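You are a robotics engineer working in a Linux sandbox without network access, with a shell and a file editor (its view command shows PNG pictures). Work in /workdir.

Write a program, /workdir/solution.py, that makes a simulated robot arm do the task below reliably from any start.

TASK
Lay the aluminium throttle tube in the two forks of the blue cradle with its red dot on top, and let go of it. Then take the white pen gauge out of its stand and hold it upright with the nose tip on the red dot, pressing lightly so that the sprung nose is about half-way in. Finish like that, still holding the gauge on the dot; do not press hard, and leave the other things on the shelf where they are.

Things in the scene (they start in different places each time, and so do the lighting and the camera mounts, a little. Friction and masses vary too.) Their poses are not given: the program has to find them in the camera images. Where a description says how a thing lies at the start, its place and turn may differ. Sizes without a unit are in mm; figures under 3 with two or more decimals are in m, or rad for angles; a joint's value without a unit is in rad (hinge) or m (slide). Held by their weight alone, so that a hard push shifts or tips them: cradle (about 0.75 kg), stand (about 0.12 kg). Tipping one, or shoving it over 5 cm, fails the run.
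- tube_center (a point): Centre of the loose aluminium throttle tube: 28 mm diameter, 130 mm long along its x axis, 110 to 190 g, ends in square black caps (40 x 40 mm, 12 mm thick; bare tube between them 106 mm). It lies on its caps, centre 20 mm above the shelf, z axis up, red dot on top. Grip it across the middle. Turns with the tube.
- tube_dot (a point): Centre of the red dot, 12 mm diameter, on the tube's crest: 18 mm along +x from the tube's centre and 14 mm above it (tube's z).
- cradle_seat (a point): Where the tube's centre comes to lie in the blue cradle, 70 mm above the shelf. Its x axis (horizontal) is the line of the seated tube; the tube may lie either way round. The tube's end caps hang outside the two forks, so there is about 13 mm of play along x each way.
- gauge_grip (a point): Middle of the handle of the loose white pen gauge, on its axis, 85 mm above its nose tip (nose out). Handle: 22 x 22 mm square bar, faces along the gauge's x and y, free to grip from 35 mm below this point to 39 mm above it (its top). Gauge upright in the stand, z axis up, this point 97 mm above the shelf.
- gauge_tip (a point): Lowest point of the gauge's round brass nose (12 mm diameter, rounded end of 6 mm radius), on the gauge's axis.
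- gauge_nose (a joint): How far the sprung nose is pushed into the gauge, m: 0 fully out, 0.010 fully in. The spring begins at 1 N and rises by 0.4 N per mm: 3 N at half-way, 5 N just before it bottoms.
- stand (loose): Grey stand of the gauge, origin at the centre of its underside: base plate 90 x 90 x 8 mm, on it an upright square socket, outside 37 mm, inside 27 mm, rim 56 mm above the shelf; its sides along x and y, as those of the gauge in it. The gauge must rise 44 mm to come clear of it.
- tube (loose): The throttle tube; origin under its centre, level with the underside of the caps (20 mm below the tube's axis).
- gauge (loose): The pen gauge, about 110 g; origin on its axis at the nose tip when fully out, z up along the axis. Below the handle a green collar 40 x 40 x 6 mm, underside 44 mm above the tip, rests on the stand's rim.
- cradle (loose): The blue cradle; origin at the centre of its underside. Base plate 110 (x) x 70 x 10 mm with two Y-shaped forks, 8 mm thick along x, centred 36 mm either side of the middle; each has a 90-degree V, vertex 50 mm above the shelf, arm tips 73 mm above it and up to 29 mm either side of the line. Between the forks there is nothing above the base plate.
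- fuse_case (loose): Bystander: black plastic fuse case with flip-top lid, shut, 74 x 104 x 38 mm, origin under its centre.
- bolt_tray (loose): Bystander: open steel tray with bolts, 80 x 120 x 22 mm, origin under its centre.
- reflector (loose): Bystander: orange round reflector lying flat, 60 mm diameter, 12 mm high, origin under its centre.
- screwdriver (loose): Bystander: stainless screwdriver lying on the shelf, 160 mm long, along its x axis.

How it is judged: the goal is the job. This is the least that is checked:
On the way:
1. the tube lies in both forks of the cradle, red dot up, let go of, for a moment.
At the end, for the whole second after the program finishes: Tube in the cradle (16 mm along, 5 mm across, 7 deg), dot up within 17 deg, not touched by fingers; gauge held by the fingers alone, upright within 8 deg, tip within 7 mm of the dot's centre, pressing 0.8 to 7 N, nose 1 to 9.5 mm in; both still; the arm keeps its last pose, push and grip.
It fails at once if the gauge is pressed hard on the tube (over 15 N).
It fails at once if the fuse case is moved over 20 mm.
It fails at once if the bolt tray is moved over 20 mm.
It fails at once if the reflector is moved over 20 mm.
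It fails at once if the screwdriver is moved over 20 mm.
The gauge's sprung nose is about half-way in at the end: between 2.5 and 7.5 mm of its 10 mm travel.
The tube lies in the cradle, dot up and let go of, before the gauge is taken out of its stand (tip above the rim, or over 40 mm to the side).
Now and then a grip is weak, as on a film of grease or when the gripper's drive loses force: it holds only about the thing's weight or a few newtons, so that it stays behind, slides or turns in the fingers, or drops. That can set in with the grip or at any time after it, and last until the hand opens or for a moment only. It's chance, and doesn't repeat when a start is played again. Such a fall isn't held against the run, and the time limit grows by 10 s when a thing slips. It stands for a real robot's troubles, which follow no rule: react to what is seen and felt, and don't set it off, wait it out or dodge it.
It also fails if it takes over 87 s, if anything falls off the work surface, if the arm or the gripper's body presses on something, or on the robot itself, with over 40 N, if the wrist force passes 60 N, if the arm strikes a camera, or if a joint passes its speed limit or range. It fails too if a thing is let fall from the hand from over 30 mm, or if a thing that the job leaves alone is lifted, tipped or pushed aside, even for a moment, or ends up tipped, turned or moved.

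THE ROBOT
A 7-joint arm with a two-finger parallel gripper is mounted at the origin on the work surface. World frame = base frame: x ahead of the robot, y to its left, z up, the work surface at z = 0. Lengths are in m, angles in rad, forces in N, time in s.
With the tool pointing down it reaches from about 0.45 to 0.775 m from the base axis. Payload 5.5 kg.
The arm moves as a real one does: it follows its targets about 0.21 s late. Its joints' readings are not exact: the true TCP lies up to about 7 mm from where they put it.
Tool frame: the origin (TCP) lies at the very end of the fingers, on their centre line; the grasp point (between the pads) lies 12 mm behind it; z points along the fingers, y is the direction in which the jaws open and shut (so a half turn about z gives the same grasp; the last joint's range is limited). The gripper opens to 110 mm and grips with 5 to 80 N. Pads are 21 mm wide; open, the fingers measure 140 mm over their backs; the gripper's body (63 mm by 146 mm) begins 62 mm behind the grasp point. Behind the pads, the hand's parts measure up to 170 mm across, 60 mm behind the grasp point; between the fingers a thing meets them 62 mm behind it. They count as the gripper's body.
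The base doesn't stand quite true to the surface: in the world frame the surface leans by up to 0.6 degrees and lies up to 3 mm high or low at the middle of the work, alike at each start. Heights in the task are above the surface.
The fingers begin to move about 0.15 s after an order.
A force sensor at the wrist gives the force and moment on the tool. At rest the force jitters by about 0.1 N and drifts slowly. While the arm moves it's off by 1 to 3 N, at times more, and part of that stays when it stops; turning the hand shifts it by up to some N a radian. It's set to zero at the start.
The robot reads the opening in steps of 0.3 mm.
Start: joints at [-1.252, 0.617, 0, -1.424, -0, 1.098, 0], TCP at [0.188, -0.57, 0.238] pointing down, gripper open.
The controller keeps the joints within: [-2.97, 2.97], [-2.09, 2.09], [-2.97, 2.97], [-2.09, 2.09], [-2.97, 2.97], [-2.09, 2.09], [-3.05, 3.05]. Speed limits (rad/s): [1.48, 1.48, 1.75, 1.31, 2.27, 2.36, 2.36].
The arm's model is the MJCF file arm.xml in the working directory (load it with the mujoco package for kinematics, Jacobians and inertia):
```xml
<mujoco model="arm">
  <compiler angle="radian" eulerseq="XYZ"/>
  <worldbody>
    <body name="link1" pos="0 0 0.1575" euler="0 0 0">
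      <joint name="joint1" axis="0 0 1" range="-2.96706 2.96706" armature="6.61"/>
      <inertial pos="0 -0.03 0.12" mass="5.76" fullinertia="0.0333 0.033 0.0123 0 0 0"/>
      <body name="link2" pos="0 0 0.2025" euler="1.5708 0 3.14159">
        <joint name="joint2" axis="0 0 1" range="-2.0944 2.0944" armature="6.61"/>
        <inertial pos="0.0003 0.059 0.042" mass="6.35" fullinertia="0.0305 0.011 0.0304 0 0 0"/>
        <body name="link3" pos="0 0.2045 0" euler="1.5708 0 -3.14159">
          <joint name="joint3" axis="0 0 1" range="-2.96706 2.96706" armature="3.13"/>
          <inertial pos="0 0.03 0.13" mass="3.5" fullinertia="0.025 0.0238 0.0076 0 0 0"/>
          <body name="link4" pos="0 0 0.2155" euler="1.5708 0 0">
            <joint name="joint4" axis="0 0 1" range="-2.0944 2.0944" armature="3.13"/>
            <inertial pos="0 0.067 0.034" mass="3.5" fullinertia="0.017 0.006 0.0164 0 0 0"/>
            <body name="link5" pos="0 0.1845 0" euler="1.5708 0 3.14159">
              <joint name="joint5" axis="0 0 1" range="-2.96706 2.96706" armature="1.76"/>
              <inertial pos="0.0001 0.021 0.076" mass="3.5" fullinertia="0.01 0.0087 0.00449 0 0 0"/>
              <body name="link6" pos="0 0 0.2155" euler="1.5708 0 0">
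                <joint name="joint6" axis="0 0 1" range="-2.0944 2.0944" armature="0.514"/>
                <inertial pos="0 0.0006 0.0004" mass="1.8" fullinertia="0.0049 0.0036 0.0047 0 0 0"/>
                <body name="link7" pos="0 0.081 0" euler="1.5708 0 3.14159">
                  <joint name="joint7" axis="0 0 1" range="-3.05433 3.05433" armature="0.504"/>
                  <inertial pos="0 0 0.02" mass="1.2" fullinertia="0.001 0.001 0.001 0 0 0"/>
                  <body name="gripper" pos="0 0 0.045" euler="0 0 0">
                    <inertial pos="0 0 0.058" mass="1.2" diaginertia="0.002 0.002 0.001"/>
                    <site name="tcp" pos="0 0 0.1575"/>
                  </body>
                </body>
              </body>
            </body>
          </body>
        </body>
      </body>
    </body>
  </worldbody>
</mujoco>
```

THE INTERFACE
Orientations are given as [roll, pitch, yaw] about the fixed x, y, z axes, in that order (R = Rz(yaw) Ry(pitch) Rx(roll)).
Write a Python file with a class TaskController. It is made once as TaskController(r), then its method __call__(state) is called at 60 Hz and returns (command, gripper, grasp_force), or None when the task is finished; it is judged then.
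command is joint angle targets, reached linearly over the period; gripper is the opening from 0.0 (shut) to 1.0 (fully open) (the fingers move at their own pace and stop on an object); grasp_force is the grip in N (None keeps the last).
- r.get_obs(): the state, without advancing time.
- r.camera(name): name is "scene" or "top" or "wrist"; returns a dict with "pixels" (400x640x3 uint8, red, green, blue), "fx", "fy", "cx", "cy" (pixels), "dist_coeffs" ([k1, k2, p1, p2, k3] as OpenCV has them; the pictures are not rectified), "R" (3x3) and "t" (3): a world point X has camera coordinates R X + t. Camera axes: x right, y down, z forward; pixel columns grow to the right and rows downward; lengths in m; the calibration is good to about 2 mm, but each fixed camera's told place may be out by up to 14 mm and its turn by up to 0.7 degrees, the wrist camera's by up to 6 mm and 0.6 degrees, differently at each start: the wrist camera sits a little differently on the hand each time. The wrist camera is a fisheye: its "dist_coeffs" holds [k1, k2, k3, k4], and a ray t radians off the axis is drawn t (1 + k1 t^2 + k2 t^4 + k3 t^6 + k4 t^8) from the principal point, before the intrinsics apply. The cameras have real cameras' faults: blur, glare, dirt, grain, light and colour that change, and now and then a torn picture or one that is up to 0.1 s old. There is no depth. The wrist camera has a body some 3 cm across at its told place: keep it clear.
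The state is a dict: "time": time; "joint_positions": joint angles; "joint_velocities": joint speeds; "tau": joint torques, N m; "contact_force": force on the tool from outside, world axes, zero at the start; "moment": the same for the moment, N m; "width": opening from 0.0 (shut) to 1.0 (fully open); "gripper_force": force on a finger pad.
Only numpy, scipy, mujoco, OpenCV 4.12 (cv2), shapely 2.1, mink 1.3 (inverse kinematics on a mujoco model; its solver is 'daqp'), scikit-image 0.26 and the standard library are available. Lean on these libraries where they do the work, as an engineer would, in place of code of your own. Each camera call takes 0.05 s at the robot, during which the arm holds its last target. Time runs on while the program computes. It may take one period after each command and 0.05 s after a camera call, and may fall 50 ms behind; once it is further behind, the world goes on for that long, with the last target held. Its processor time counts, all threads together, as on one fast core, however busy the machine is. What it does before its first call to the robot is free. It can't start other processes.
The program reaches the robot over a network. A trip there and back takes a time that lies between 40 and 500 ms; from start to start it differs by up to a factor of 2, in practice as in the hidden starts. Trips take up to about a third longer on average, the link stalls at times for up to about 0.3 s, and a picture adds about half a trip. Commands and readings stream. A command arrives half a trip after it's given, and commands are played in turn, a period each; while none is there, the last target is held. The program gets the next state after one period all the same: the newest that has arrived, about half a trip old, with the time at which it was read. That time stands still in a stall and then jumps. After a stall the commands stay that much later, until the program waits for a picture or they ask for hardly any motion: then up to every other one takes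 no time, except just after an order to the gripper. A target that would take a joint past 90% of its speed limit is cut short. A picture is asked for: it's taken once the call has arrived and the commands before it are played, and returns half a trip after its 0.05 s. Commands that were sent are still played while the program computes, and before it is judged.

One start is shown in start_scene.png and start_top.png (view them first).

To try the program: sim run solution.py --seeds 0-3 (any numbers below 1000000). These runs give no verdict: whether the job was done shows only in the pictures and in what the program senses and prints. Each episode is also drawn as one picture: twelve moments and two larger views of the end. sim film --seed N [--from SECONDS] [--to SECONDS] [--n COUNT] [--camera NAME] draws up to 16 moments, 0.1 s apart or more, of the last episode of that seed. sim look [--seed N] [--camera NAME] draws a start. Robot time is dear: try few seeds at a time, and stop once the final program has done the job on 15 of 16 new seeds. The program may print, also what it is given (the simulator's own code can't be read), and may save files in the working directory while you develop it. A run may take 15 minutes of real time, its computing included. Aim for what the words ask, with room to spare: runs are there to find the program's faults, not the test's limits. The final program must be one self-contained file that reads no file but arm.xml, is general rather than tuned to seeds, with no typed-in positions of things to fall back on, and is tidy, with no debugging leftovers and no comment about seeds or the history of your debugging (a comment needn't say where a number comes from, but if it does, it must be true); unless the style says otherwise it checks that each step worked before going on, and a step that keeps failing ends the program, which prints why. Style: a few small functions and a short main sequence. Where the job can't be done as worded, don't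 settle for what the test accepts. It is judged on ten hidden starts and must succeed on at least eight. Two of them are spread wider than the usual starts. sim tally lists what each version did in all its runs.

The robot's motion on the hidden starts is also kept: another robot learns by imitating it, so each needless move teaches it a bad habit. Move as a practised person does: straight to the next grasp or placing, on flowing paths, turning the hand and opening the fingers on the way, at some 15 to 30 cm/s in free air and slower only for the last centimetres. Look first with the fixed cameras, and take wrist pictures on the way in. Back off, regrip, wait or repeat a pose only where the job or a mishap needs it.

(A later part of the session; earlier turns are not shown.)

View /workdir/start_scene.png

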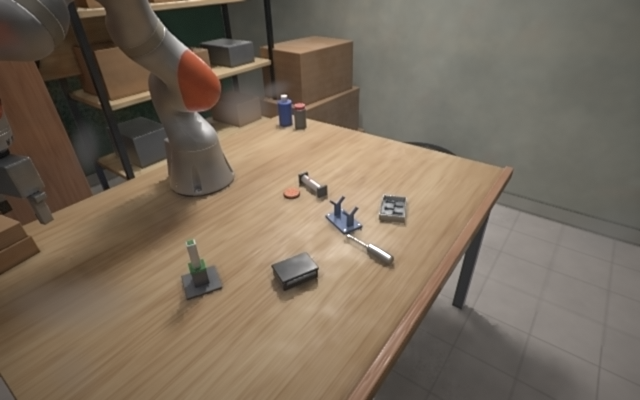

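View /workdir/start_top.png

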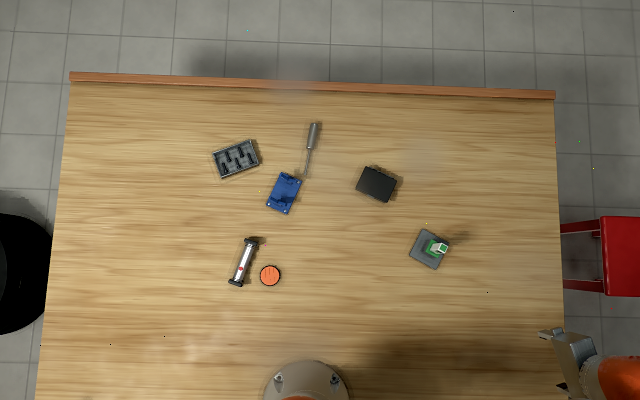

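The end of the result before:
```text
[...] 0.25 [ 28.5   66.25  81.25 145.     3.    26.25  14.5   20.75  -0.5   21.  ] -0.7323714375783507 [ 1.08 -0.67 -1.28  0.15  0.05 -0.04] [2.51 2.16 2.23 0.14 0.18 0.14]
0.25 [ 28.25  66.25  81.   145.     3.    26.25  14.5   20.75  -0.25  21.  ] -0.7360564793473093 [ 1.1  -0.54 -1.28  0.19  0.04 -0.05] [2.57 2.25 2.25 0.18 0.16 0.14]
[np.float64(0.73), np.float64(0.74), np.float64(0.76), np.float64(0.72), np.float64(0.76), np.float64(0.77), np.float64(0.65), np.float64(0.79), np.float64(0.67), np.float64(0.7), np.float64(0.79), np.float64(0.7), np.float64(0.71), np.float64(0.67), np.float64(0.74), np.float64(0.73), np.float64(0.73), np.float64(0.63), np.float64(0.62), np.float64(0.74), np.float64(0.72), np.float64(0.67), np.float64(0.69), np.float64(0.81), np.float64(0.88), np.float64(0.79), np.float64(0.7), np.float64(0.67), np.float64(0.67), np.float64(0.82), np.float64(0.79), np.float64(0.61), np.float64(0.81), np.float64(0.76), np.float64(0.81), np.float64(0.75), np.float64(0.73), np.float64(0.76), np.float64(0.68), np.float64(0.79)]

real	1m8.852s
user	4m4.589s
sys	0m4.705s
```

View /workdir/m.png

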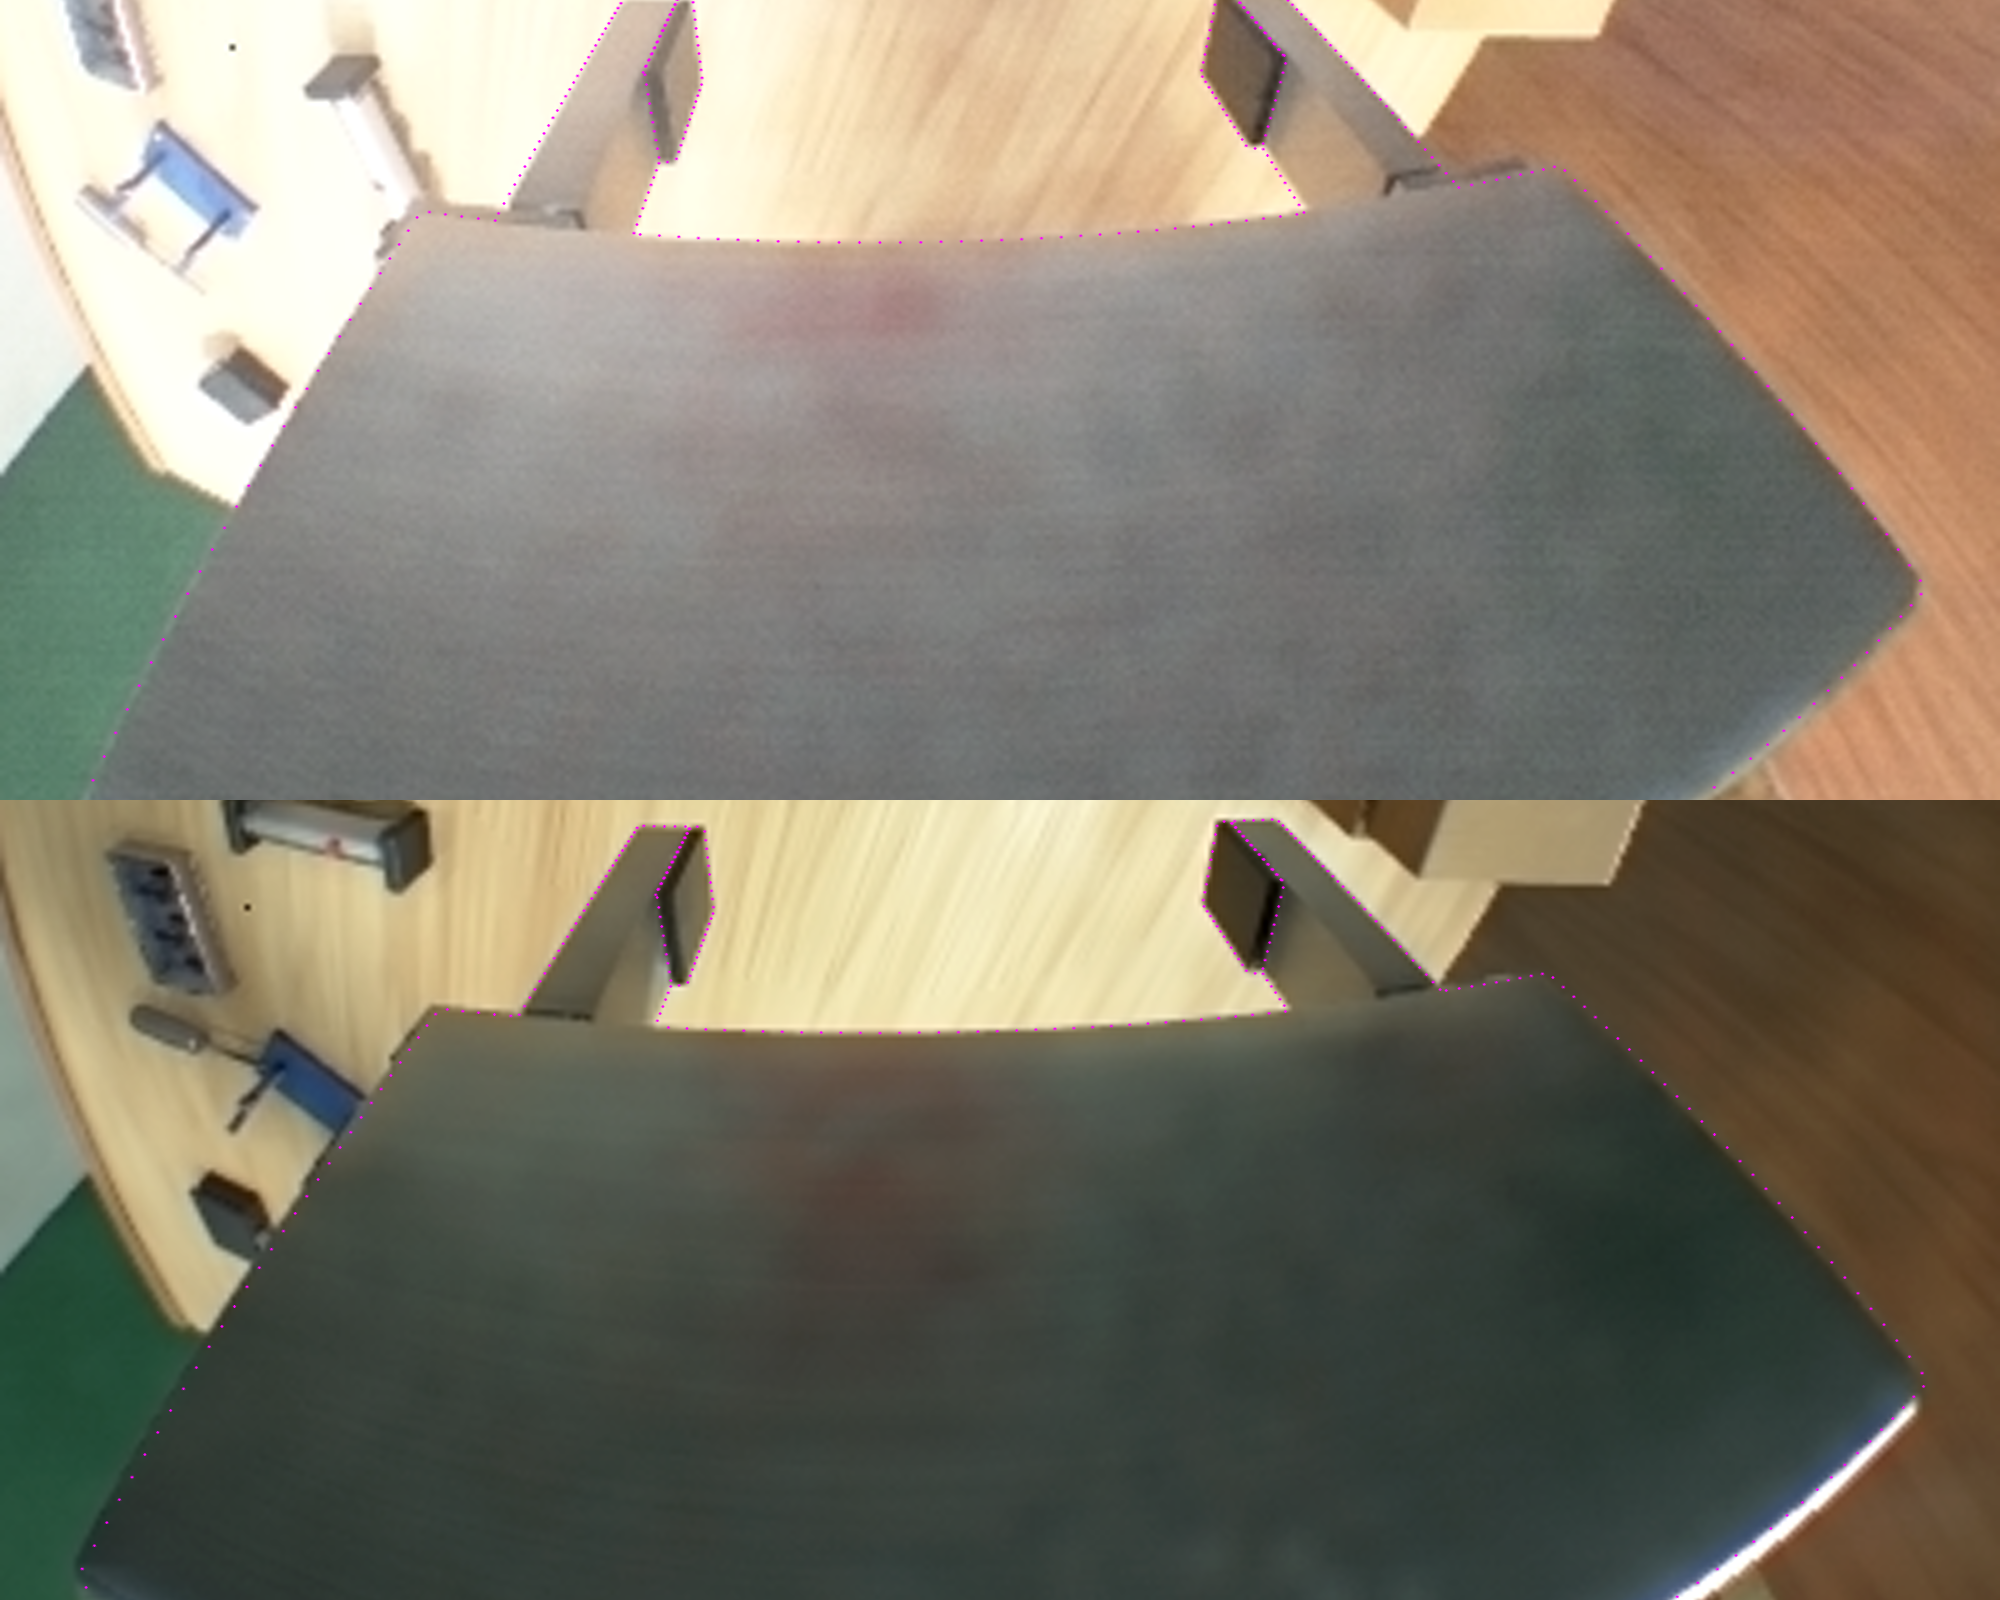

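```bash
cd /workdir; python - <<'E'
s=open('dev/vis.py').read()
s=s.replace('box((0, s * 1.5, -12), (21, 3, 24), BLACK), box((0, s * 9, -37), (21, 12, 74), STEEL)','box((0, s * 1.5, -13), (21, 3, 26), BLACK), box((0, s * 8.75, -45), (21, 11.5, 90), STEEL)')
s=s.replace('box((0, 0, -110), (63, 146, 72), STEEL)','box((0, 0, -113.1), (57, 132.5, 63.8), STEEL)')
s+='''

CELL = 3 * MM
MAP = np.stack([*np.mgrid[0.2:0.9:CELL, -0.62:0.62:CELL]], axis=-1)


def contrast(colours, ground):
    """How colours differ from the ground's: in brightness, in blue and in green."""
    r, g, b = np.moveaxis(np.log((colours + np.float32(20)) / (ground + np.float32(20))), -1, 0)
    return np.dstack([0.2 * (r + g + b), b - r, 2 * g - r - b]).astype(np.float32)


def candidates(view, poses, height, period, count=3):
    """Places and turns on the shelf where the picture looks most like the poses seen from above."""
    plan = sample(cv2.GaussianBlur(view.pixels, (0, 0), 0.7), view.project(np.dstack([MAP, np.full(MAP.shape[:2], height)])))
    plan = contrast(plan, cv2.medianBlur(plan, 75))
    half = 27
    cells = np.mgrid[-half:half + 1, -half:half + 1, 0:1].reshape(3, -1).T * CELL
    SCENE.place(poses)
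    top = contrast(SCENE.colour[SCENE.cast(np.array([0., 0, 3]), cells)[0]].reshape(2 * half + 1, -1, 3), np.array(WOOD))
    yaws = np.arange(0, period, 15 * DEG)
    energy = cv2.boxFilter((plan ** 2).sum(axis=2), -1, (2 * half - 9,) * 2) + 0.02
    scores = []
    for yaw in yaws:
        turned = cv2.warpAffine(top, cv2.getRotationMatrix2D((half, half), yaw / DEG, 1), top.shape[:2])
        near = cv2.dilate(turned.any(axis=2).astype(np.float32), np.ones((9, 9)))
        energy = cv2.filter2D((plan ** 2).sum(axis=2), -1, near / near.sum()) + 0.02
        scores.append(sum(cv2.filter2D(plan[..., c], -1, turned[..., c]) for c in range(3)) / np.sqrt(energy * near.sum() * (turned ** 2).sum()))
    best, turn = np.max(scores, axis=0), np.argmax(scores, axis=0)
    for _ in range(count):
        at = np.unravel_index(best.argmax(), best.shape)
        yield best[at], pose((*MAP[at], 0), (0, 0, yaws[turn[at]]))
        best[np.linalg.norm(MAP - MAP[at], axis=2) < 0.06] = -1
'''
open('dev/vis.py','w').write(s)
E
cat > dev/t_top.py <<'E'
import pickle,time,sys
import vis as V
from vis import *
from draw import *
shot=pickle.load(open('data/p0_1.pkl','rb'))['top']
TH={'tube':({'tube':pose((0,0,.02))},.025,np.pi),'cradle':({'cradle':np.eye(4)},.01,np.pi),'gauge':({'stand':np.eye(4),'gauge':pose((0,0,.012))},.04,np.pi/2)}
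ims=[]
for s in range(40):
    v=View({**shot,'pixels':cv2.imread(f'looks/top_{s}.png')[...,::-1].copy()}); line=f'{s} '
    for n,(P0,h,per) in TH.items():
        t=time.time(); C=list(candidates(v,P0,h,per)); t1=time.time()-t; R=[]
        for sc,T in C:
            g=np.arange(-24,25,3)*MM
            P=search(v,{k:T@p for k,p in P0.items()},{},T,[g,g,[0],[0],[0],np.arange(-15,16,7.5)*DEG])
            P,f=refine(v,P,{},T,np.array([.01,.01,1e-4,1e-4,1e-4,.1])); R.append((sc,f,P))
        line+=n+' '+' '.join('%.2f/%.2f'%r[:2] for r in R)+' (%.2f %.2f) | '%(t1,time.time()-t)
        ims.append(overlay(V,v,R[0][2],half=(33,33),k=2.5,text=str(s)))
    print(line)
montage(ims,12)
E
python dev/t_top.py
```

View /workdir/m.png

```text
0 tube 0.69/0.72 0.59/0.39 0.58/0.25 (0.57 0.89) | cradle 0.96/1.00 0.79/0.60 0.68/0.45 (0.56 0.86) | gauge 0.63/0.92 0.62/0.28 0.59/0.36 (0.30 0.67) | 
1 tube 0.69/0.50 0.58/0.32 0.57/0.34 (0.56 0.88) | cradle 0.96/0.99 0.79/0.61 0.74/0.40 (0.56 0.88) | gauge 0.77/0.87 0.59/0.31 0.57/0.43 (0.31 0.67) | 
2 tube 0.72/0.69 0.57/0.35 0.54/0.36 (0.56 0.90) | cradle 0.94/0.94 0.78/0.51 0.68/0.40 (0.57 0.88) | gauge 0.70/0.78 0.59/0.43 0.56/0.27 (0.26 0.53) | 
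3 tube 0.71/0.64 0.59/0.29 0.55/0.51 (0.53 0.86) | cradle 0.93/1.00 0.66/0.39 0.65/0.69 (0.54 0.87) | gauge 0.58/0.97 0.55/0.24 0.49/0.19 (0.30 0.67) | 
4 tube 0.70/0.62 0.59/0.36 0.58/0.41 (0.53 0.85) | cradle 0.95/1.00 0.83/0.49 0.74/0.36 (0.53 0.84) | gauge 0.77/0.77 0.61/0.24 0.56/0.13 (0.29 0.64) | 
5 tube 0.60/0.52 0.60/0.55 0.57/0.48 (0.44 0.68) | cradle 0.96/1.00 0.76/0.56 0.70/0.39 (0.39 0.65) | gauge 0.78/0.85 0.59/0.22 0.52/0.33 (0.26 0.59) | 
6 tube 0.64/0.52 0.57/0.34 0.54/0.41 (0.53 0.83) | cradle 0.93/1.00 0.77/0.53 0.67/0.43 (0.54 0.84) | gauge 0.81/0.91 0.59/0.27 0.53/0.40 (0.30 0.66) | 
7 tube 0.73/0.50 0.60/0.32 0.58/0.37 (0.55 0.85) | cradle 0.95/0.97 0.77/0.51 0.73/0.40 (0.42 0.72) | gauge 0.72/0.89 0.59/0.38 0.56/0.33 (0.22 0.52) | 
8 tube 0.69/0.68 0.60/0.42 0.58/0.37 (0.42 0.66) | cradle 0.94/1.00 0.80/0.52 0.71/0.48 (0.44 0.68) | gauge 0.70/0.76 0.58/0.31 0.56/0.22 (0.31 0.69) | 
9 tube 0.58/0.47 0.57/0.44 0.48/0.38 (0.50 0.78) | cradle 0.95/0.70 0.79/0.57 0.63/0.65 (0.49 0.76) | gauge 0.70/0.84 0.57/0.39 0.56/0.36 (0.26 0.61) | 
10 tube 0.74/0.76 0.59/0.55 0.59/0.43 (0.45 0.77) | cradle 0.94/0.99 0.81/0.57 0.72/0.47 (0.41 0.71) | gauge 0.79/0.86 0.60/0.36 0.57/0.36 (0.23 0.54) | 
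11 tube 0.57/0.44 0.56/0.34 0.50/0.29 (0.47 0.74) | cradle 0.86/0.68 0.77/0.42 0.75/0.43 (0.39 0.64) | gauge 0.69/0.87 0.57/0.26 0.55/0.22 (0.22 0.50) | 
12 tube 0.59/0.46 0.59/0.54 0.58/0.37 (0.44 0.70) | cradle 0.95/0.96 0.78/0.57 0.77/0.45 (0.41 0.67) | gauge 0.75/0.90 0.60/0.20 0.56/0.31 (0.25 0.55) | 
13 tube 0.69/0.78 0.59/0.27 0.58/0.39 (0.42 0.67) | cradle 0.95/0.98 0.81/0.55 0.75/0.48 (0.47 0.76) | gauge 0.64/0.74 0.59/0.40 0.58/0.32 (0.28 0.65) | 
14 tube 0.58/0.36 0.58/0.80 0.57/0.38 (0.55 0.86) | cradle 0.93/1.00 0.72/0.59 0.72/0.42 (0.55 0.86) | gauge 0.70/0.83 0.58/0.23 0.53/0.18 (0.30 0.67) | 
15 tube 0.66/0.53 0.58/0.47 0.58/0.41 (0.55 0.87) | cradle 0.95/0.93 0.72/0.43 0.66/0.62 (0.57 0.88) | gauge 0.77/0.93 0.58/0.25 0.53/0.33 (0.31 0.68) | 
16 tube 0.67/0.57 0.60/0.29 0.60/0.48 (0.55 0.86) | cradle 0.94/1.00 0.78/0.58 0.72/0.60 (0.55 0.86) | gauge 0.72/0.68 0.58/0.27 0.55/0.44 (0.30 0.66) | 
17 tube 0.62/0.54 0.59/0.38 0.57/0.39 (0.55 0.85) | cradle 0.95/0.97 0.78/0.43 0.69/0.47 (0.54 0.84) | gauge 0.65/0.92 0.61/0.15 0.56/0.29 (0.30 0.66) | 
18 tube 0.60/0.45 0.58/0.41 0.48/0.26 (0.51 0.77) | cradle 0.93/0.71 0.74/0.52 0.65/0.45 (0.41 0.62) | gauge 0.64/0.82 0.53/0.34 0.49/0.35 (0.21 0.45) | 
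19 tube 0.73/0.58 0.61/0.67 0.58/0.31 (0.41 0.62) | cradle 0.96/1.00 0.79/0.81 0.73/0.38 (0.37 0.59) | gauge 0.72/0.83 0.60/0.14 0.56/0.22 (0.21 0.47) | 
20 tube 0.76/0.65 0.61/0.37 0.60/0.40 (0.37 0.59) | cradle 0.96/1.00 0.80/0.56 0.73/0.38 (0.41 0.64) | gauge 0.81/0.69 0.59/0.32 0.55/0.20 (0.21 0.46) | 
21 tube 0.64/0.61 0.59/0.38 0.59/0.42 (0.39 0.62) | cradle 0.94/1.00 0.72/0.68 0.67/0.40 (0.42 0.65) | gauge 0.81/0.91 0.60/0.35 0.52/0.22 (0.22 0.54) | 
22 tube 0.59/0.50 0.58/0.29 0.53/0.45 (0.48 0.81) | cradle 0.90/1.00 0.69/0.60 0.66/0.46 (0.41 0.64) | gauge 0.74/0.84 0.54/0.34 0.47/0.24 (0.21 0.49) | 
23 tube 0.69/0.49 0.61/0.44 0.58/0.34 (0.39 0.65) | cradle 0.92/0.84 0.70/0.67 0.69/0.44 (0.46 0.76) | gauge 0.70/0.95 0.56/0.17 0.50/0.21 (0.25 0.51) | 
24 tube 0.66/0.57 0.59/0.37 0.57/0.37 (0.40 0.61) | cradle 0.95/0.98 0.78/0.52 0.68/0.36 (0.36 0.57) | gauge 0.76/0.97 0.60/0.22 0.53/0.29 (0.20 0.46) | 
25 tube 0.58/0.30 0.58/0.55 0.56/0.45 (0.43 0.64) | cradle 0.91/0.79 0.71/0.51 0.67/0.42 (0.36 0.60) | gauge 0.73/0.72 0.58/0.37 0.51/0.28 (0.20 0.44) | 
26 tube 0.68/0.50 0.58/0.35 0.58/0.45 (0.37 0.60) | cradle 0.95/0.87 0.79/0.62 0.77/0.41 (0.39 0.60) | gauge 0.76/0.81 0.59/0.23 0.59/0.15 (0.21 0.45) | 
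27 tube 0.63/0.50 0.59/0.36 0.59/0.47 (0.39 0.65) | cradle 0.96/0.98 0.78/0.44 0.70/0.45 (0.41 0.68) | gauge 0.71/0.89 0.60/0.35 0.52/0.37 (0.22 0.51) | 
28 tube 0.67/0.50 0.57/0.39 0.57/0.35 (0.45 0.66) | cradle 0.94/0.66 0.77/0.51 0.72/0.38 (0.40 0.69) | gauge 0.72/0.82 0.59/0.31 0.52/0.23 (0.25 0.53) | 
29 tube 0.66/0.74 0.58/0.31 0.57/0.37 (0.41 0.64) | cradle 0.96/1.00 0.79/0.47 0.61/0.62 (0.44 0.69) | gauge 0.72/0.84 0.60/0.24 0.56/0.30 (0.22 0.48) | 
30 tube 0.66/0.75 0.63/0.47 0.59/0.30 (0.41 0.65) | cradle 0.95/0.98 0.79/0.62 0.73/0.44 (0.45 0.73) | gauge 0.74/0.87 0.60/0.11 0.54/0.25 (0.26 0.58) | 
31 tube 0.67/0.56 0.58/0.44 0.56/0.41 (0.46 0.72) | cradle 0.94/0.88 0.78/0.45 0.67/0.59 (0.44 0.70) | gauge 0.75/0.73 0.59/0.50 0.48/0.49 (0.23 0.51) | 
32 tube 0.60/0.36 0.59/0.35 0.59/0.55 (0.39 0.62) | cradle 0.94/1.00 0.78/0.55 0.68/0.35 (0.38 0.61) | gauge 0.71/0.99 0.59/0.22 0.55/0.31 (0.22 0.48) | 
33 tube 0.71/0.53 0.63/0.45 0.59/0.42 (0.37 0.60) | cradle 0.96/1.00 0.80/0.46 0.71/0.46 (0.49 0.72) | gauge 0.71/0.88 0.61/0.17 0.57/0.35 (0.20 0.50) | 
34 tube 0.66/0.59 0.60/0.47 0.58/0.30 (0.37 0.61) | cradle 0.92/0.93 0.78/0.45 0.64/0.45 (0.36 0.57) | gauge 0.68/0.76 0.58/0.32 0.50/0.42 (0.21 0.49) | 
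35 tube 0.74/0.86 0.59/0.31 0.57/0.36 (0.43 0.67) | cradle 0.94/1.00 0.76/0.64 0.72/0.41 (0.37 0.59) | gauge 0.70/0.94 0.60/0.08 0.57/0.31 (0.22 0.50) | 
36 tube 0.65/0.61 0.59/0.36 0.59/0.43 (0.35 0.56) | cradle 0.93/1.00 0.75/0.48 0.69/0.38 (0.35 0.56) | gauge 0.73/0.85 0.59/0.33 0.54/0.26 (0.19 0.42) | 
37 tube 0.65/0.56 0.60/0.54 0.59/0.36 (0.35 0.61) | cradle 0.95/0.99 0.78/0.63 0.63/0.34 (0.41 0.62) | gauge 0.59/0.22 0.54/0.40 0.44/0.25 (0.20 0.44) | 
38 tube 0.61/0.35 0.60/0.51 0.56/0.44 (0.35 0.55) | cradle 0.93/0.98 0.73/0.60 0.66/0.35 (0.44 0.71) | gauge 0.79/0.90 0.58/0.13 0.51/0.24 (0.22 0.46) | 
39 tube 0.68/0.67 0.60/0.59 0.60/0.39 (0.36 0.57) | cradle 0.91/0.79 0.78/0.64 0.65/0.61 (0.35 0.58) | gauge 0.68/0.87 0.55/0.32 0.54/0.44 (0.23 0.49) |
```

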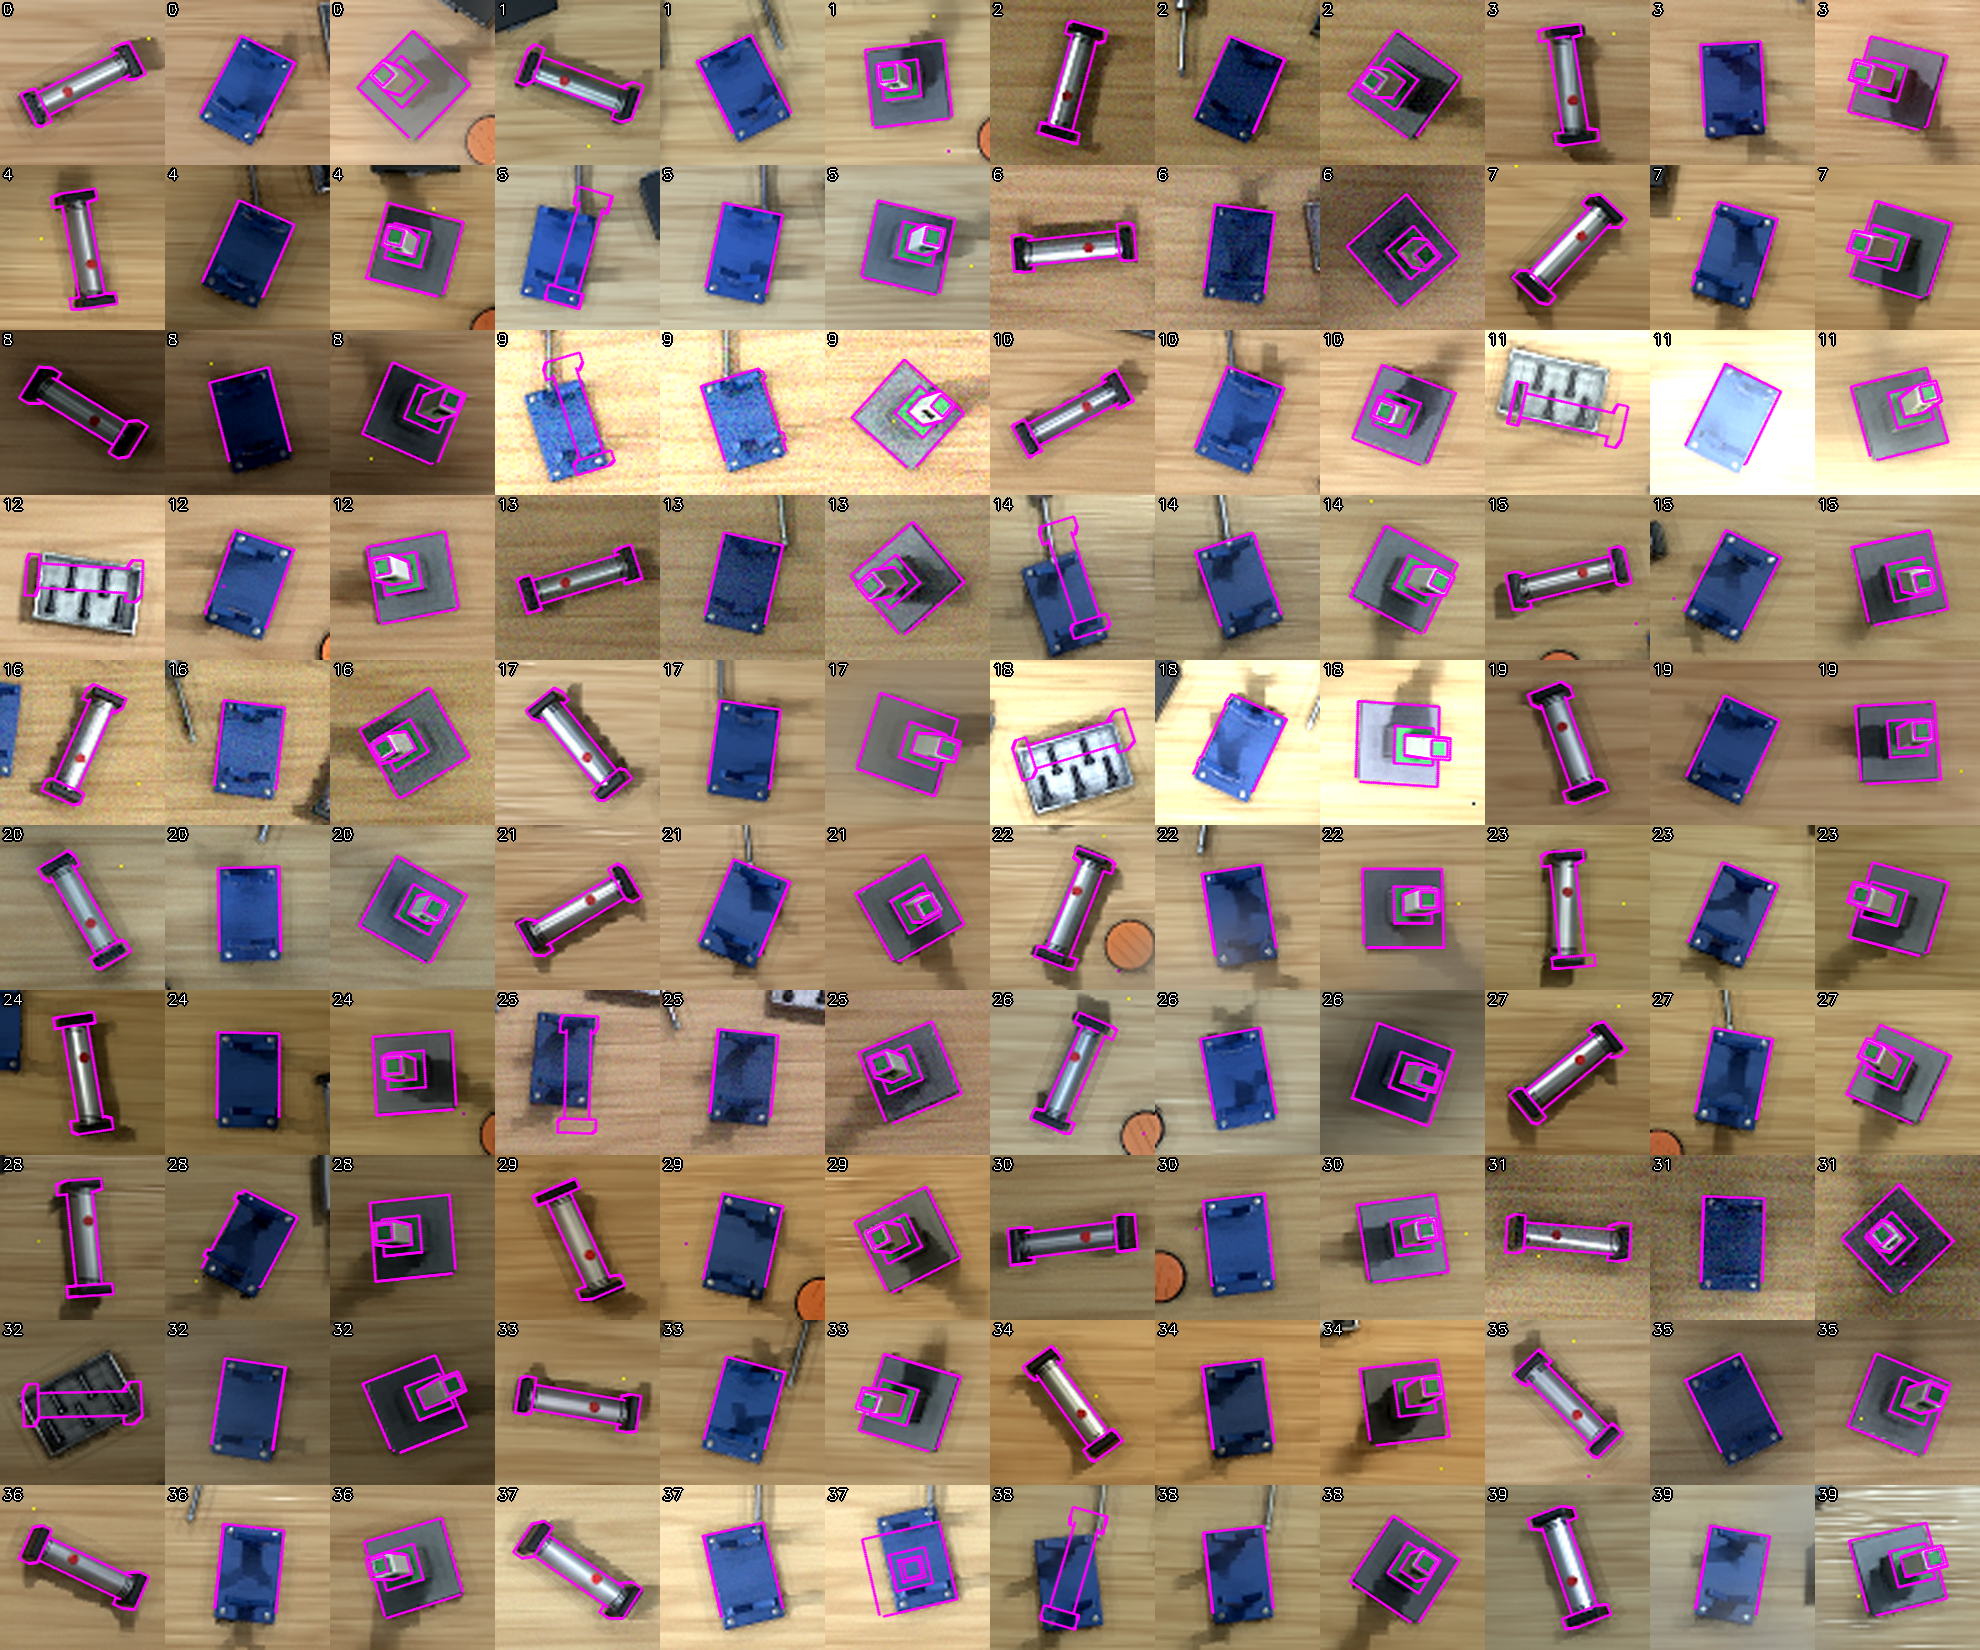

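```bash
cd /workdir; python - <<'E'
s=open('dev/vis.py').read()
a=s.index('def box('); b=s.index('# ---------------------------------------------------------------- vision')
s=s[:a]+'''Part = namedtuple("Part", "pose half colour round")


def box(centre, size, colour, roll=0, round=False):
    """A box given in mm and turned about x by roll degrees; if round, the cylinder along x inside it."""
    return Part(pose(np.multiply(centre, MM), (roll * DEG, 0, 0)), np.multiply(size, MM / 2), colour, round)


def fork(x):
    return [box((x, 0, 28), (8, 12, 36), BLUE)] + [
        box((x, s * 11.5, 55.85), (8, 40.5, 8), BLUE, s * 45) for s in (-1, 1)]


def finger(s):
    return [box((0, s * 1.5, -13), (21, 3, 26), BLACK), box((0, s * 8.75, -45), (21, 11.5, 90), STEEL)]


SHAPES = {
    "tube": [box((s * 59, 0, 0), (12, 40, 40), BLACK) for s in (-1, 1)] + [box((0, 0, 0), (106, 28, 28), ALU, round=True)],
    "cradle": [box((0, 0, 5), (110, 70, 10), BLUE)] + fork(-36) + fork(36),
    "gauge": [box((0, 0, 87), (22, 22, 74), WHITE), box((0, 0, 47), (40, 40, 6), GREEN),
              box((0, 0, 124), (16, 16, 1), GREEN), box((0, 0, 29), (22, 22, 30), WHITE)],
    "stand": [box((0, 0, 4), (90, 90, 8), GREY), box((0, 0, 32), (37, 37, 48), GREY)],
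    "palm": [box((0, 0, -113.1), (57, 132.5, 63.8), STEEL)],
    "left": finger(1),
    "right": finger(-1),
}
BOX_EDGES = np.array([(a, b) for a, b in itertools.combinations(itertools.product((-1, 1), repeat=3), 2)
                      if np.sum(np.not_equal(a, b)) == 1])


def parts_of(poses):
    return [part._replace(pose=T @ part.pose) for name, T in poses.items() for part in SHAPES[name]]


def cast(parts, eye, points):
    """Index of the part first met on each ray from eye through a point (-1: none), and the distance to it."""
    rays, distances = unit(points - eye).T, []
    for part in parts:
        R, half = part.pose[:3, :3], part.half[:, None]
        start, way = ((eye - part.pose[:3, 3]) @ R)[:, None], R.T @ rays + 1e-12
        middle, spread = -start / way, half / np.abs(way)
        if part.round:
            flat = np.sum(way[1:] ** 2, axis=0)
            middle[1:] = -np.sum(start[1:] * way[1:], axis=0) / flat
            square = middle[1] ** 2 - (np.sum(start[1:] ** 2) - half[1] ** 2) / flat
            spread[1:] = np.sign(square) * np.sqrt(np.abs(square))
        enter, leave = np.max(middle - spread, axis=0), np.min(middle + spread, axis=0)
        distances.append(np.where((0 < enter) & (enter <= leave), enter, np.inf))
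    nearest = np.min(distances, axis=0)
    return np.where(np.isfinite(nearest), np.argmin(distances, axis=0), -1), nearest


def colours_of(parts):
    return np.array([part.colour for part in parts] + [WOOD], float)


def lines_of(part, eye):
    """End points of a box's edges, or of a cylinder's outline as seen from eye."""
    if not part.round:
        return apply(part.pose, BOX_EDGES * part.half)
    _, y, z = apply(inv(part.pose), eye)
    angles = np.arctan2(z, y) + np.array([-1, 1]) * np.arccos(part.half[1] / np.hypot(y, z))
    return apply(part.pose, np.array([[(x, np.cos(a), np.sin(a)) for x in (-1, 1)] for a in angles]) * part.half)


def visible_edges(poses, others, eye, spacing):
    """Points on the colour edges that eye sees of the poses, the ways along and across each, and its colour step."""
    own = parts_of(poses)
    parts = own + parts_of(others)
    a, b = np.concatenate([lines_of(part, eye) for part in own]).transpose(1, 0, 2)
    count = (np.linalg.norm(b - a, axis=1) / spacing).astype(int)
    line = np.repeat(np.arange(len(a)), count)
    share = (np.arange(len(line)) - (np.cumsum(count) - count)[line] + 0.5) / count[line]
    points, along = a[line] + share[:, None] * (b - a)[line], unit(b - a)[line]
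    seen = cast(parts, eye, points)[1] > np.linalg.norm(points - eye, axis=1) - 0.5 * MM
    points, along = points[seen], along[seen]
    across = unit(np.cross(along, points - eye))
    sides = cast(parts, eye, np.r_[points + 0.3 * MM * across, points - 0.3 * MM * across])[0].reshape(2, -1)
    step = np.subtract(*colours_of(parts)[sides])
    keep = ((0 <= sides) & (sides < len(own))).any(axis=0) & step.any(axis=1)
    return points[keep], along[keep], across[keep], step[keep]


'''+s[b:]
s=s.replace('import itertools\n','import itertools\nfrom collections import namedtuple\n')
s=s.replace('''    SCENE.place({**others, **poses})
    points, along, across, step = SCENE.edges(poses, view.eye, spacing)''','''    points, along, across, step = visible_edges(poses, others, view.eye, spacing)''')
s=s[:s.index('CELL = ')]+'''CELL = 4 * MM
MAP = np.stack([*np.mgrid[0.2:0.88:CELL, -0.6:0.6:CELL]], axis=-1)


def contrast(colours, ground):
    """How colours differ from the ground's: in brightness, in blue and in green."""
    r, g, b = np.moveaxis(np.log((colours + np.float32(20)) / (ground + np.float32(20))), -1, 0)
    return np.dstack([0.2 * (r + g + b), b - r, 2 * (2 * g - r - b)]).astype(np.float32)


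def candidates(view, poses, height, period, count=3):
    """Places and turns on the shelf where the picture looks most like the poses seen from above."""
    plan = sample(cv2.GaussianBlur(view.pixels, (0, 0), 0.8), view.project(np.dstack([MAP, np.full(MAP.shape[:2], height)])))
    plan = contrast(plan, cv2.medianBlur(plan, 55))
    half, parts = 21, parts_of(poses)
    cells = np.mgrid[-half:half + 1, -half:half + 1, 0:1].reshape(3, -1).T * CELL
    top = contrast(colours_of(parts)[cast(parts, np.array([0, 0, 3]), cells)[0]].reshape(2 * half + 1, -1, 3), np.array(WOOD))
    yaws, scores, power = np.arange(0, period, 15 * DEG), [], np.sum(plan ** 2, axis=2)
    for yaw in yaws:
        turned = cv2.warpAffine(top, cv2.getRotationMatrix2D((half, half), yaw / DEG, 1), top.shape[:2])
        near = cv2.dilate(turned.any(axis=2).astype(np.float32), np.ones((7, 7)))
        turned = near[..., None] * (turned - turned[near > 0].mean(axis=0))
        energy = cv2.filter2D(power, -1, near) + 0.02 * near.sum()
        scores.append(sum(cv2.filter2D(plan[..., c], -1, turned[..., c]) for c in range(3)) / np.sqrt(energy * (turned ** 2).sum()))
    best, turn = np.max(scores, axis=0), np.argmax(scores, axis=0)
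    for _ in range(count):
        at = np.unravel_index(best.argmax(), best.shape)
        yield best[at], pose((*MAP[at], 0), (0, 0, yaws[turn[at]]))
        best[np.linalg.norm(MAP - MAP[at], axis=2) < 0.06] = -1
'''
open('dev/vis.py','w').write(s)
E
OMP_NUM_THREADS=1 python dev/t_top.py
```

```text
0 tube 0.51/0.72 0.34/0.37 0.25/0.25 (0.32 0.66) | cradle 0.65/0.98 0.37/0.53 0.36/0.44 (0.31 0.64) | gauge 0.41/0.93 0.15/0.21 0.12/0.21 (0.17 0.52) | 
1 tube 0.50/0.51 0.32/0.43 0.26/0.33 (0.31 0.63) | cradle 0.67/0.82 0.42/0.44 0.37/0.59 (0.31 0.63) | gauge 0.63/0.86 0.10/0.05 0.10/0.16 (0.17 0.53) | 
2 tube 0.60/0.69 0.29/0.29 0.25/0.46 (0.31 0.61) | cradle 0.64/0.81 0.41/0.50 0.37/0.40 (0.31 0.61) | gauge 0.56/0.79 0.16/0.26 0.12/0.20 (0.17 0.50) | 
3 tube 0.54/0.63 0.31/0.31 0.24/0.23 (0.31 0.64) | cradle 0.54/0.78 0.41/0.34 0.28/0.50 (0.31 0.65) | gauge 0.49/0.95 0.13/0.10 0.13/0.22 (0.17 0.54) | 
4 tube 0.53/0.62 0.38/0.34 0.31/0.35 (0.31 0.60) | cradle 0.68/0.80 0.47/0.52 0.39/0.35 (0.31 0.60) | gauge 0.62/0.77 0.14/0.05 0.13/0.24 (0.17 0.51) | 
5 tube 0.44/0.56 0.33/0.38 0.26/0.52 (0.31 0.63) | cradle 0.63/0.81 0.42/0.47 0.34/0.56 (0.31 0.64) | gauge 0.64/0.83 0.12/0.12 0.12/0.06 (0.17 0.54) | 
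6 tube 0.47/0.52 0.34/0.49 0.26/0.25 (0.31 0.61) | cradle 0.61/0.93 0.37/0.55 0.37/0.46 (0.31 0.60) | gauge 0.68/0.90 0.13/0.22 0.13/0.26 (0.17 0.50) | 
7 tube 0.61/0.49 0.27/0.28 0.27/0.51 (0.31 0.62) | cradle 0.63/0.98 0.42/0.48 0.38/0.39 (0.31 0.63) | gauge 0.52/0.90 0.11/0.24 0.10/0.05 (0.17 0.52) | 
8 tube 0.56/0.69 0.37/0.39 0.30/0.41 (0.31 0.60) | cradle 0.61/0.97 0.43/0.53 0.39/0.43 (0.30 0.60) | gauge 0.58/0.75 0.14/0.30 0.12/0.23 (0.17 0.49) | 
9 tube 0.38/0.62 0.27/0.40 0.25/0.32 (0.31 0.62) | cradle 0.63/0.61 0.40/0.45 0.34/0.56 (0.30 0.62) | gauge 0.57/0.83 0.21/0.28 0.19/0.37 (0.17 0.52) | 
10 tube 0.58/0.76 0.34/0.42 0.27/0.25 (0.31 0.61) | cradle 0.63/0.83 0.40/0.45 0.38/0.57 (0.31 0.62) | gauge 0.65/0.85 0.12/0.20 0.11/0.11 (0.17 0.52) | 
11 tube 0.40/0.47 0.29/0.44 0.27/0.47 (0.32 0.65) | cradle 0.56/0.51 0.42/0.39 0.41/0.44 (0.31 0.65) | gauge 0.52/0.84 0.25/0.12 0.25/0.16 (0.14 0.44) | 
12 tube 0.49/0.53 0.32/0.48 0.27/0.51 (0.25 0.50) | cradle 0.62/0.94 0.41/0.47 0.36/0.60 (0.24 0.46) | gauge 0.61/0.91 0.16/0.21 0.10/0.19 (0.12 0.39) | 
13 tube 0.53/0.79 0.32/0.50 0.25/0.26 (0.23 0.47) | cradle 0.63/0.74 0.37/0.50 0.36/0.58 (0.22 0.45) | gauge 0.44/0.72 0.14/0.21 0.13/0.23 (0.12 0.37) | 
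14 tube 0.45/0.81 0.34/0.39 0.29/0.49 (0.23 0.43) | cradle 0.61/0.94 0.35/0.34 0.33/0.40 (0.22 0.42) | gauge 0.59/0.82 0.12/0.05 0.11/0.04 (0.12 0.36) | 
15 tube 0.53/0.51 0.32/0.47 0.30/0.19 (0.25 0.60) | cradle 0.64/0.79 0.38/0.47 0.30/0.37 (0.29 0.56) | gauge 0.65/0.93 0.13/0.20 0.11/0.16 (0.13 0.38) | 
16 tube 0.53/0.58 0.30/0.37 0.27/0.44 (0.22 0.44) | cradle 0.61/0.78 0.41/0.58 0.39/0.59 (0.24 0.46) | gauge 0.53/0.68 0.15/0.24 0.14/0.25 (0.12 0.35) | 
17 tube 0.50/0.53 0.31/0.32 0.24/0.43 (0.28 0.49) | cradle 0.61/0.91 0.38/0.47 0.35/0.34 (0.29 0.54) | gauge 0.48/0.90 0.13/0.16 0.11/0.11 (0.14 0.40) | 
18 tube 0.43/0.71 0.33/0.32 0.31/0.38 (0.27 0.50) | cradle 0.62/0.50 0.40/0.45 0.38/0.43 (0.23 0.53) | gauge 0.54/0.81 0.21/0.20 0.20/0.17 (0.16 0.46) | 
19 tube 0.56/0.60 0.32/0.31 0.26/0.47 (0.27 0.55) | cradle 0.65/0.77 0.44/0.35 0.35/0.47 (0.27 0.55) | gauge 0.57/0.86 0.12/0.22 0.11/0.02 (0.15 0.47) | 
20 tube 0.60/0.66 0.40/0.30 0.27/0.26 (0.29 0.58) | cradle 0.59/0.98 0.39/0.37 0.37/0.58 (0.29 0.58) | gauge 0.67/0.68 0.11/0.16 0.11/0.08 (0.16 0.46) | 
21 tube 0.53/0.59 0.28/0.32 0.26/0.39 (0.25 0.52) | cradle 0.61/0.98 0.39/0.36 0.32/0.50 (0.23 0.48) | gauge 0.69/0.92 0.12/0.21 0.10/0.13 (0.14 0.48) | 
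22 tube 0.47/0.49 0.29/0.26 0.28/0.32 (0.22 0.45) | cradle 0.58/1.00 0.32/0.44 0.32/0.49 (0.23 0.50) | gauge 0.64/0.85 0.13/0.22 0.12/0.26 (0.15 0.42) | 
23 tube 0.56/0.48 0.37/0.18 0.30/0.39 (0.27 0.53) | cradle 0.62/0.55 0.42/0.46 0.31/0.38 (0.29 0.61) | gauge 0.49/0.95 0.14/0.22 0.13/0.15 (0.17 0.53) | 
24 tube 0.58/0.58 0.40/0.35 0.29/0.34 (0.33 0.69) | cradle 0.58/0.97 0.39/0.48 0.37/0.44 (0.30 0.63) | gauge 0.65/0.97 0.15/0.16 0.13/0.21 (0.16 0.58) | 
25 tube 0.41/0.55 0.30/0.45 0.25/0.42 (0.31 0.63) | cradle 0.57/0.65 0.38/0.45 0.33/0.49 (0.33 0.66) | gauge 0.60/0.70 0.11/0.21 0.11/0.28 (0.18 0.55) | 
26 tube 0.49/0.48 0.33/0.54 0.26/0.33 (0.33 0.71) | cradle 0.63/0.75 0.44/0.41 0.36/0.59 (0.33 0.72) | gauge 0.60/0.81 0.12/0.15 0.11/0.19 (0.18 0.60) | 
27 tube 0.52/0.49 0.34/0.36 0.29/0.52 (0.33 0.67) | cradle 0.64/0.83 0.37/0.49 0.36/0.46 (0.32 0.62) | gauge 0.54/0.89 0.14/0.06 0.12/0.13 (0.16 0.48) | 
28 tube 0.49/0.50 0.31/0.25 0.26/0.37 (0.27 0.56) | cradle 0.62/0.54 0.37/0.56 0.35/0.36 (0.27 0.57) | gauge 0.57/0.83 0.10/0.07 0.10/0.15 (0.14 0.46) | 
29 tube 0.57/0.73 0.39/0.45 0.28/0.23 (0.29 0.61) | cradle 0.63/0.98 0.35/0.44 0.35/0.36 (0.32 0.65) | gauge 0.62/0.84 0.11/0.10 0.11/0.27 (0.18 0.54) | 
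30 tube 0.45/0.74 0.36/0.29 0.28/0.48 (0.34 0.68) | cradle 0.59/0.98 0.38/0.43 0.34/0.46 (0.28 0.61) | gauge 0.57/0.86 0.14/0.04 0.12/0.27 (0.15 0.48) | 
31 tube 0.54/0.57 0.32/0.49 0.28/0.33 (0.28 0.57) | cradle 0.59/0.81 0.40/0.44 0.38/0.61 (0.28 0.55) | gauge 0.58/0.72 0.23/0.28 0.17/0.27 (0.14 0.43) | 
32 tube 0.44/0.56 0.33/0.32 0.26/0.46 (0.24 0.48) | cradle 0.61/1.00 0.36/0.39 0.35/0.35 (0.29 0.58) | gauge 0.50/0.99 0.12/0.12 0.11/0.03 (0.14 0.43) | 
33 tube 0.56/0.52 0.37/0.32 0.26/0.45 (0.27 0.59) | cradle 0.62/1.00 0.38/0.39 0.37/0.46 (0.26 0.53) | gauge 0.52/0.88 0.13/0.26 0.13/0.02 (0.14 0.47) | 
34 tube 0.56/0.59 0.33/0.33 0.29/0.51 (0.28 0.57) | cradle 0.59/0.81 0.40/0.43 0.39/0.52 (0.28 0.56) | gauge 0.59/0.77 0.14/0.18 0.13/0.17 (0.15 0.44) | 
35 tube 0.59/0.89 0.36/0.43 0.26/0.35 (0.28 0.62) | cradle 0.61/1.00 0.39/0.44 0.35/0.39 (0.28 0.60) | gauge 0.60/0.94 0.17/0.03 0.14/0.15 (0.15 0.53) | 
36 tube 0.53/0.61 0.30/0.34 0.28/0.45 (0.28 0.53) | cradle 0.59/0.98 0.34/0.37 0.33/0.43 (0.26 0.56) | gauge 0.56/0.84 0.11/0.21 0.09/0.14 (0.14 0.45) | 
37 tube 0.49/0.56 0.30/0.37 0.29/0.23 (0.31 0.60) | cradle 0.61/0.99 0.35/0.37 0.34/0.40 (0.25 0.56) | gauge 0.35/0.80 0.26/0.25 0.17/0.23 (0.15 0.50) | 
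38 tube 0.47/0.53 0.27/0.42 0.26/0.30 (0.31 0.59) | cradle 0.58/0.84 0.39/0.35 0.35/0.62 (0.25 0.52) | gauge 0.67/0.89 0.12/0.19 0.10/0.21 (0.16 0.53) | 
39 tube 0.54/0.67 0.35/0.22 0.29/0.39 (0.32 0.64) | cradle 0.60/0.64 0.35/0.64 0.33/0.60 (0.32 0.66) | gauge 0.51/0.86 0.11/0.16 0.11/0.09 (0.18 0.55) |
```

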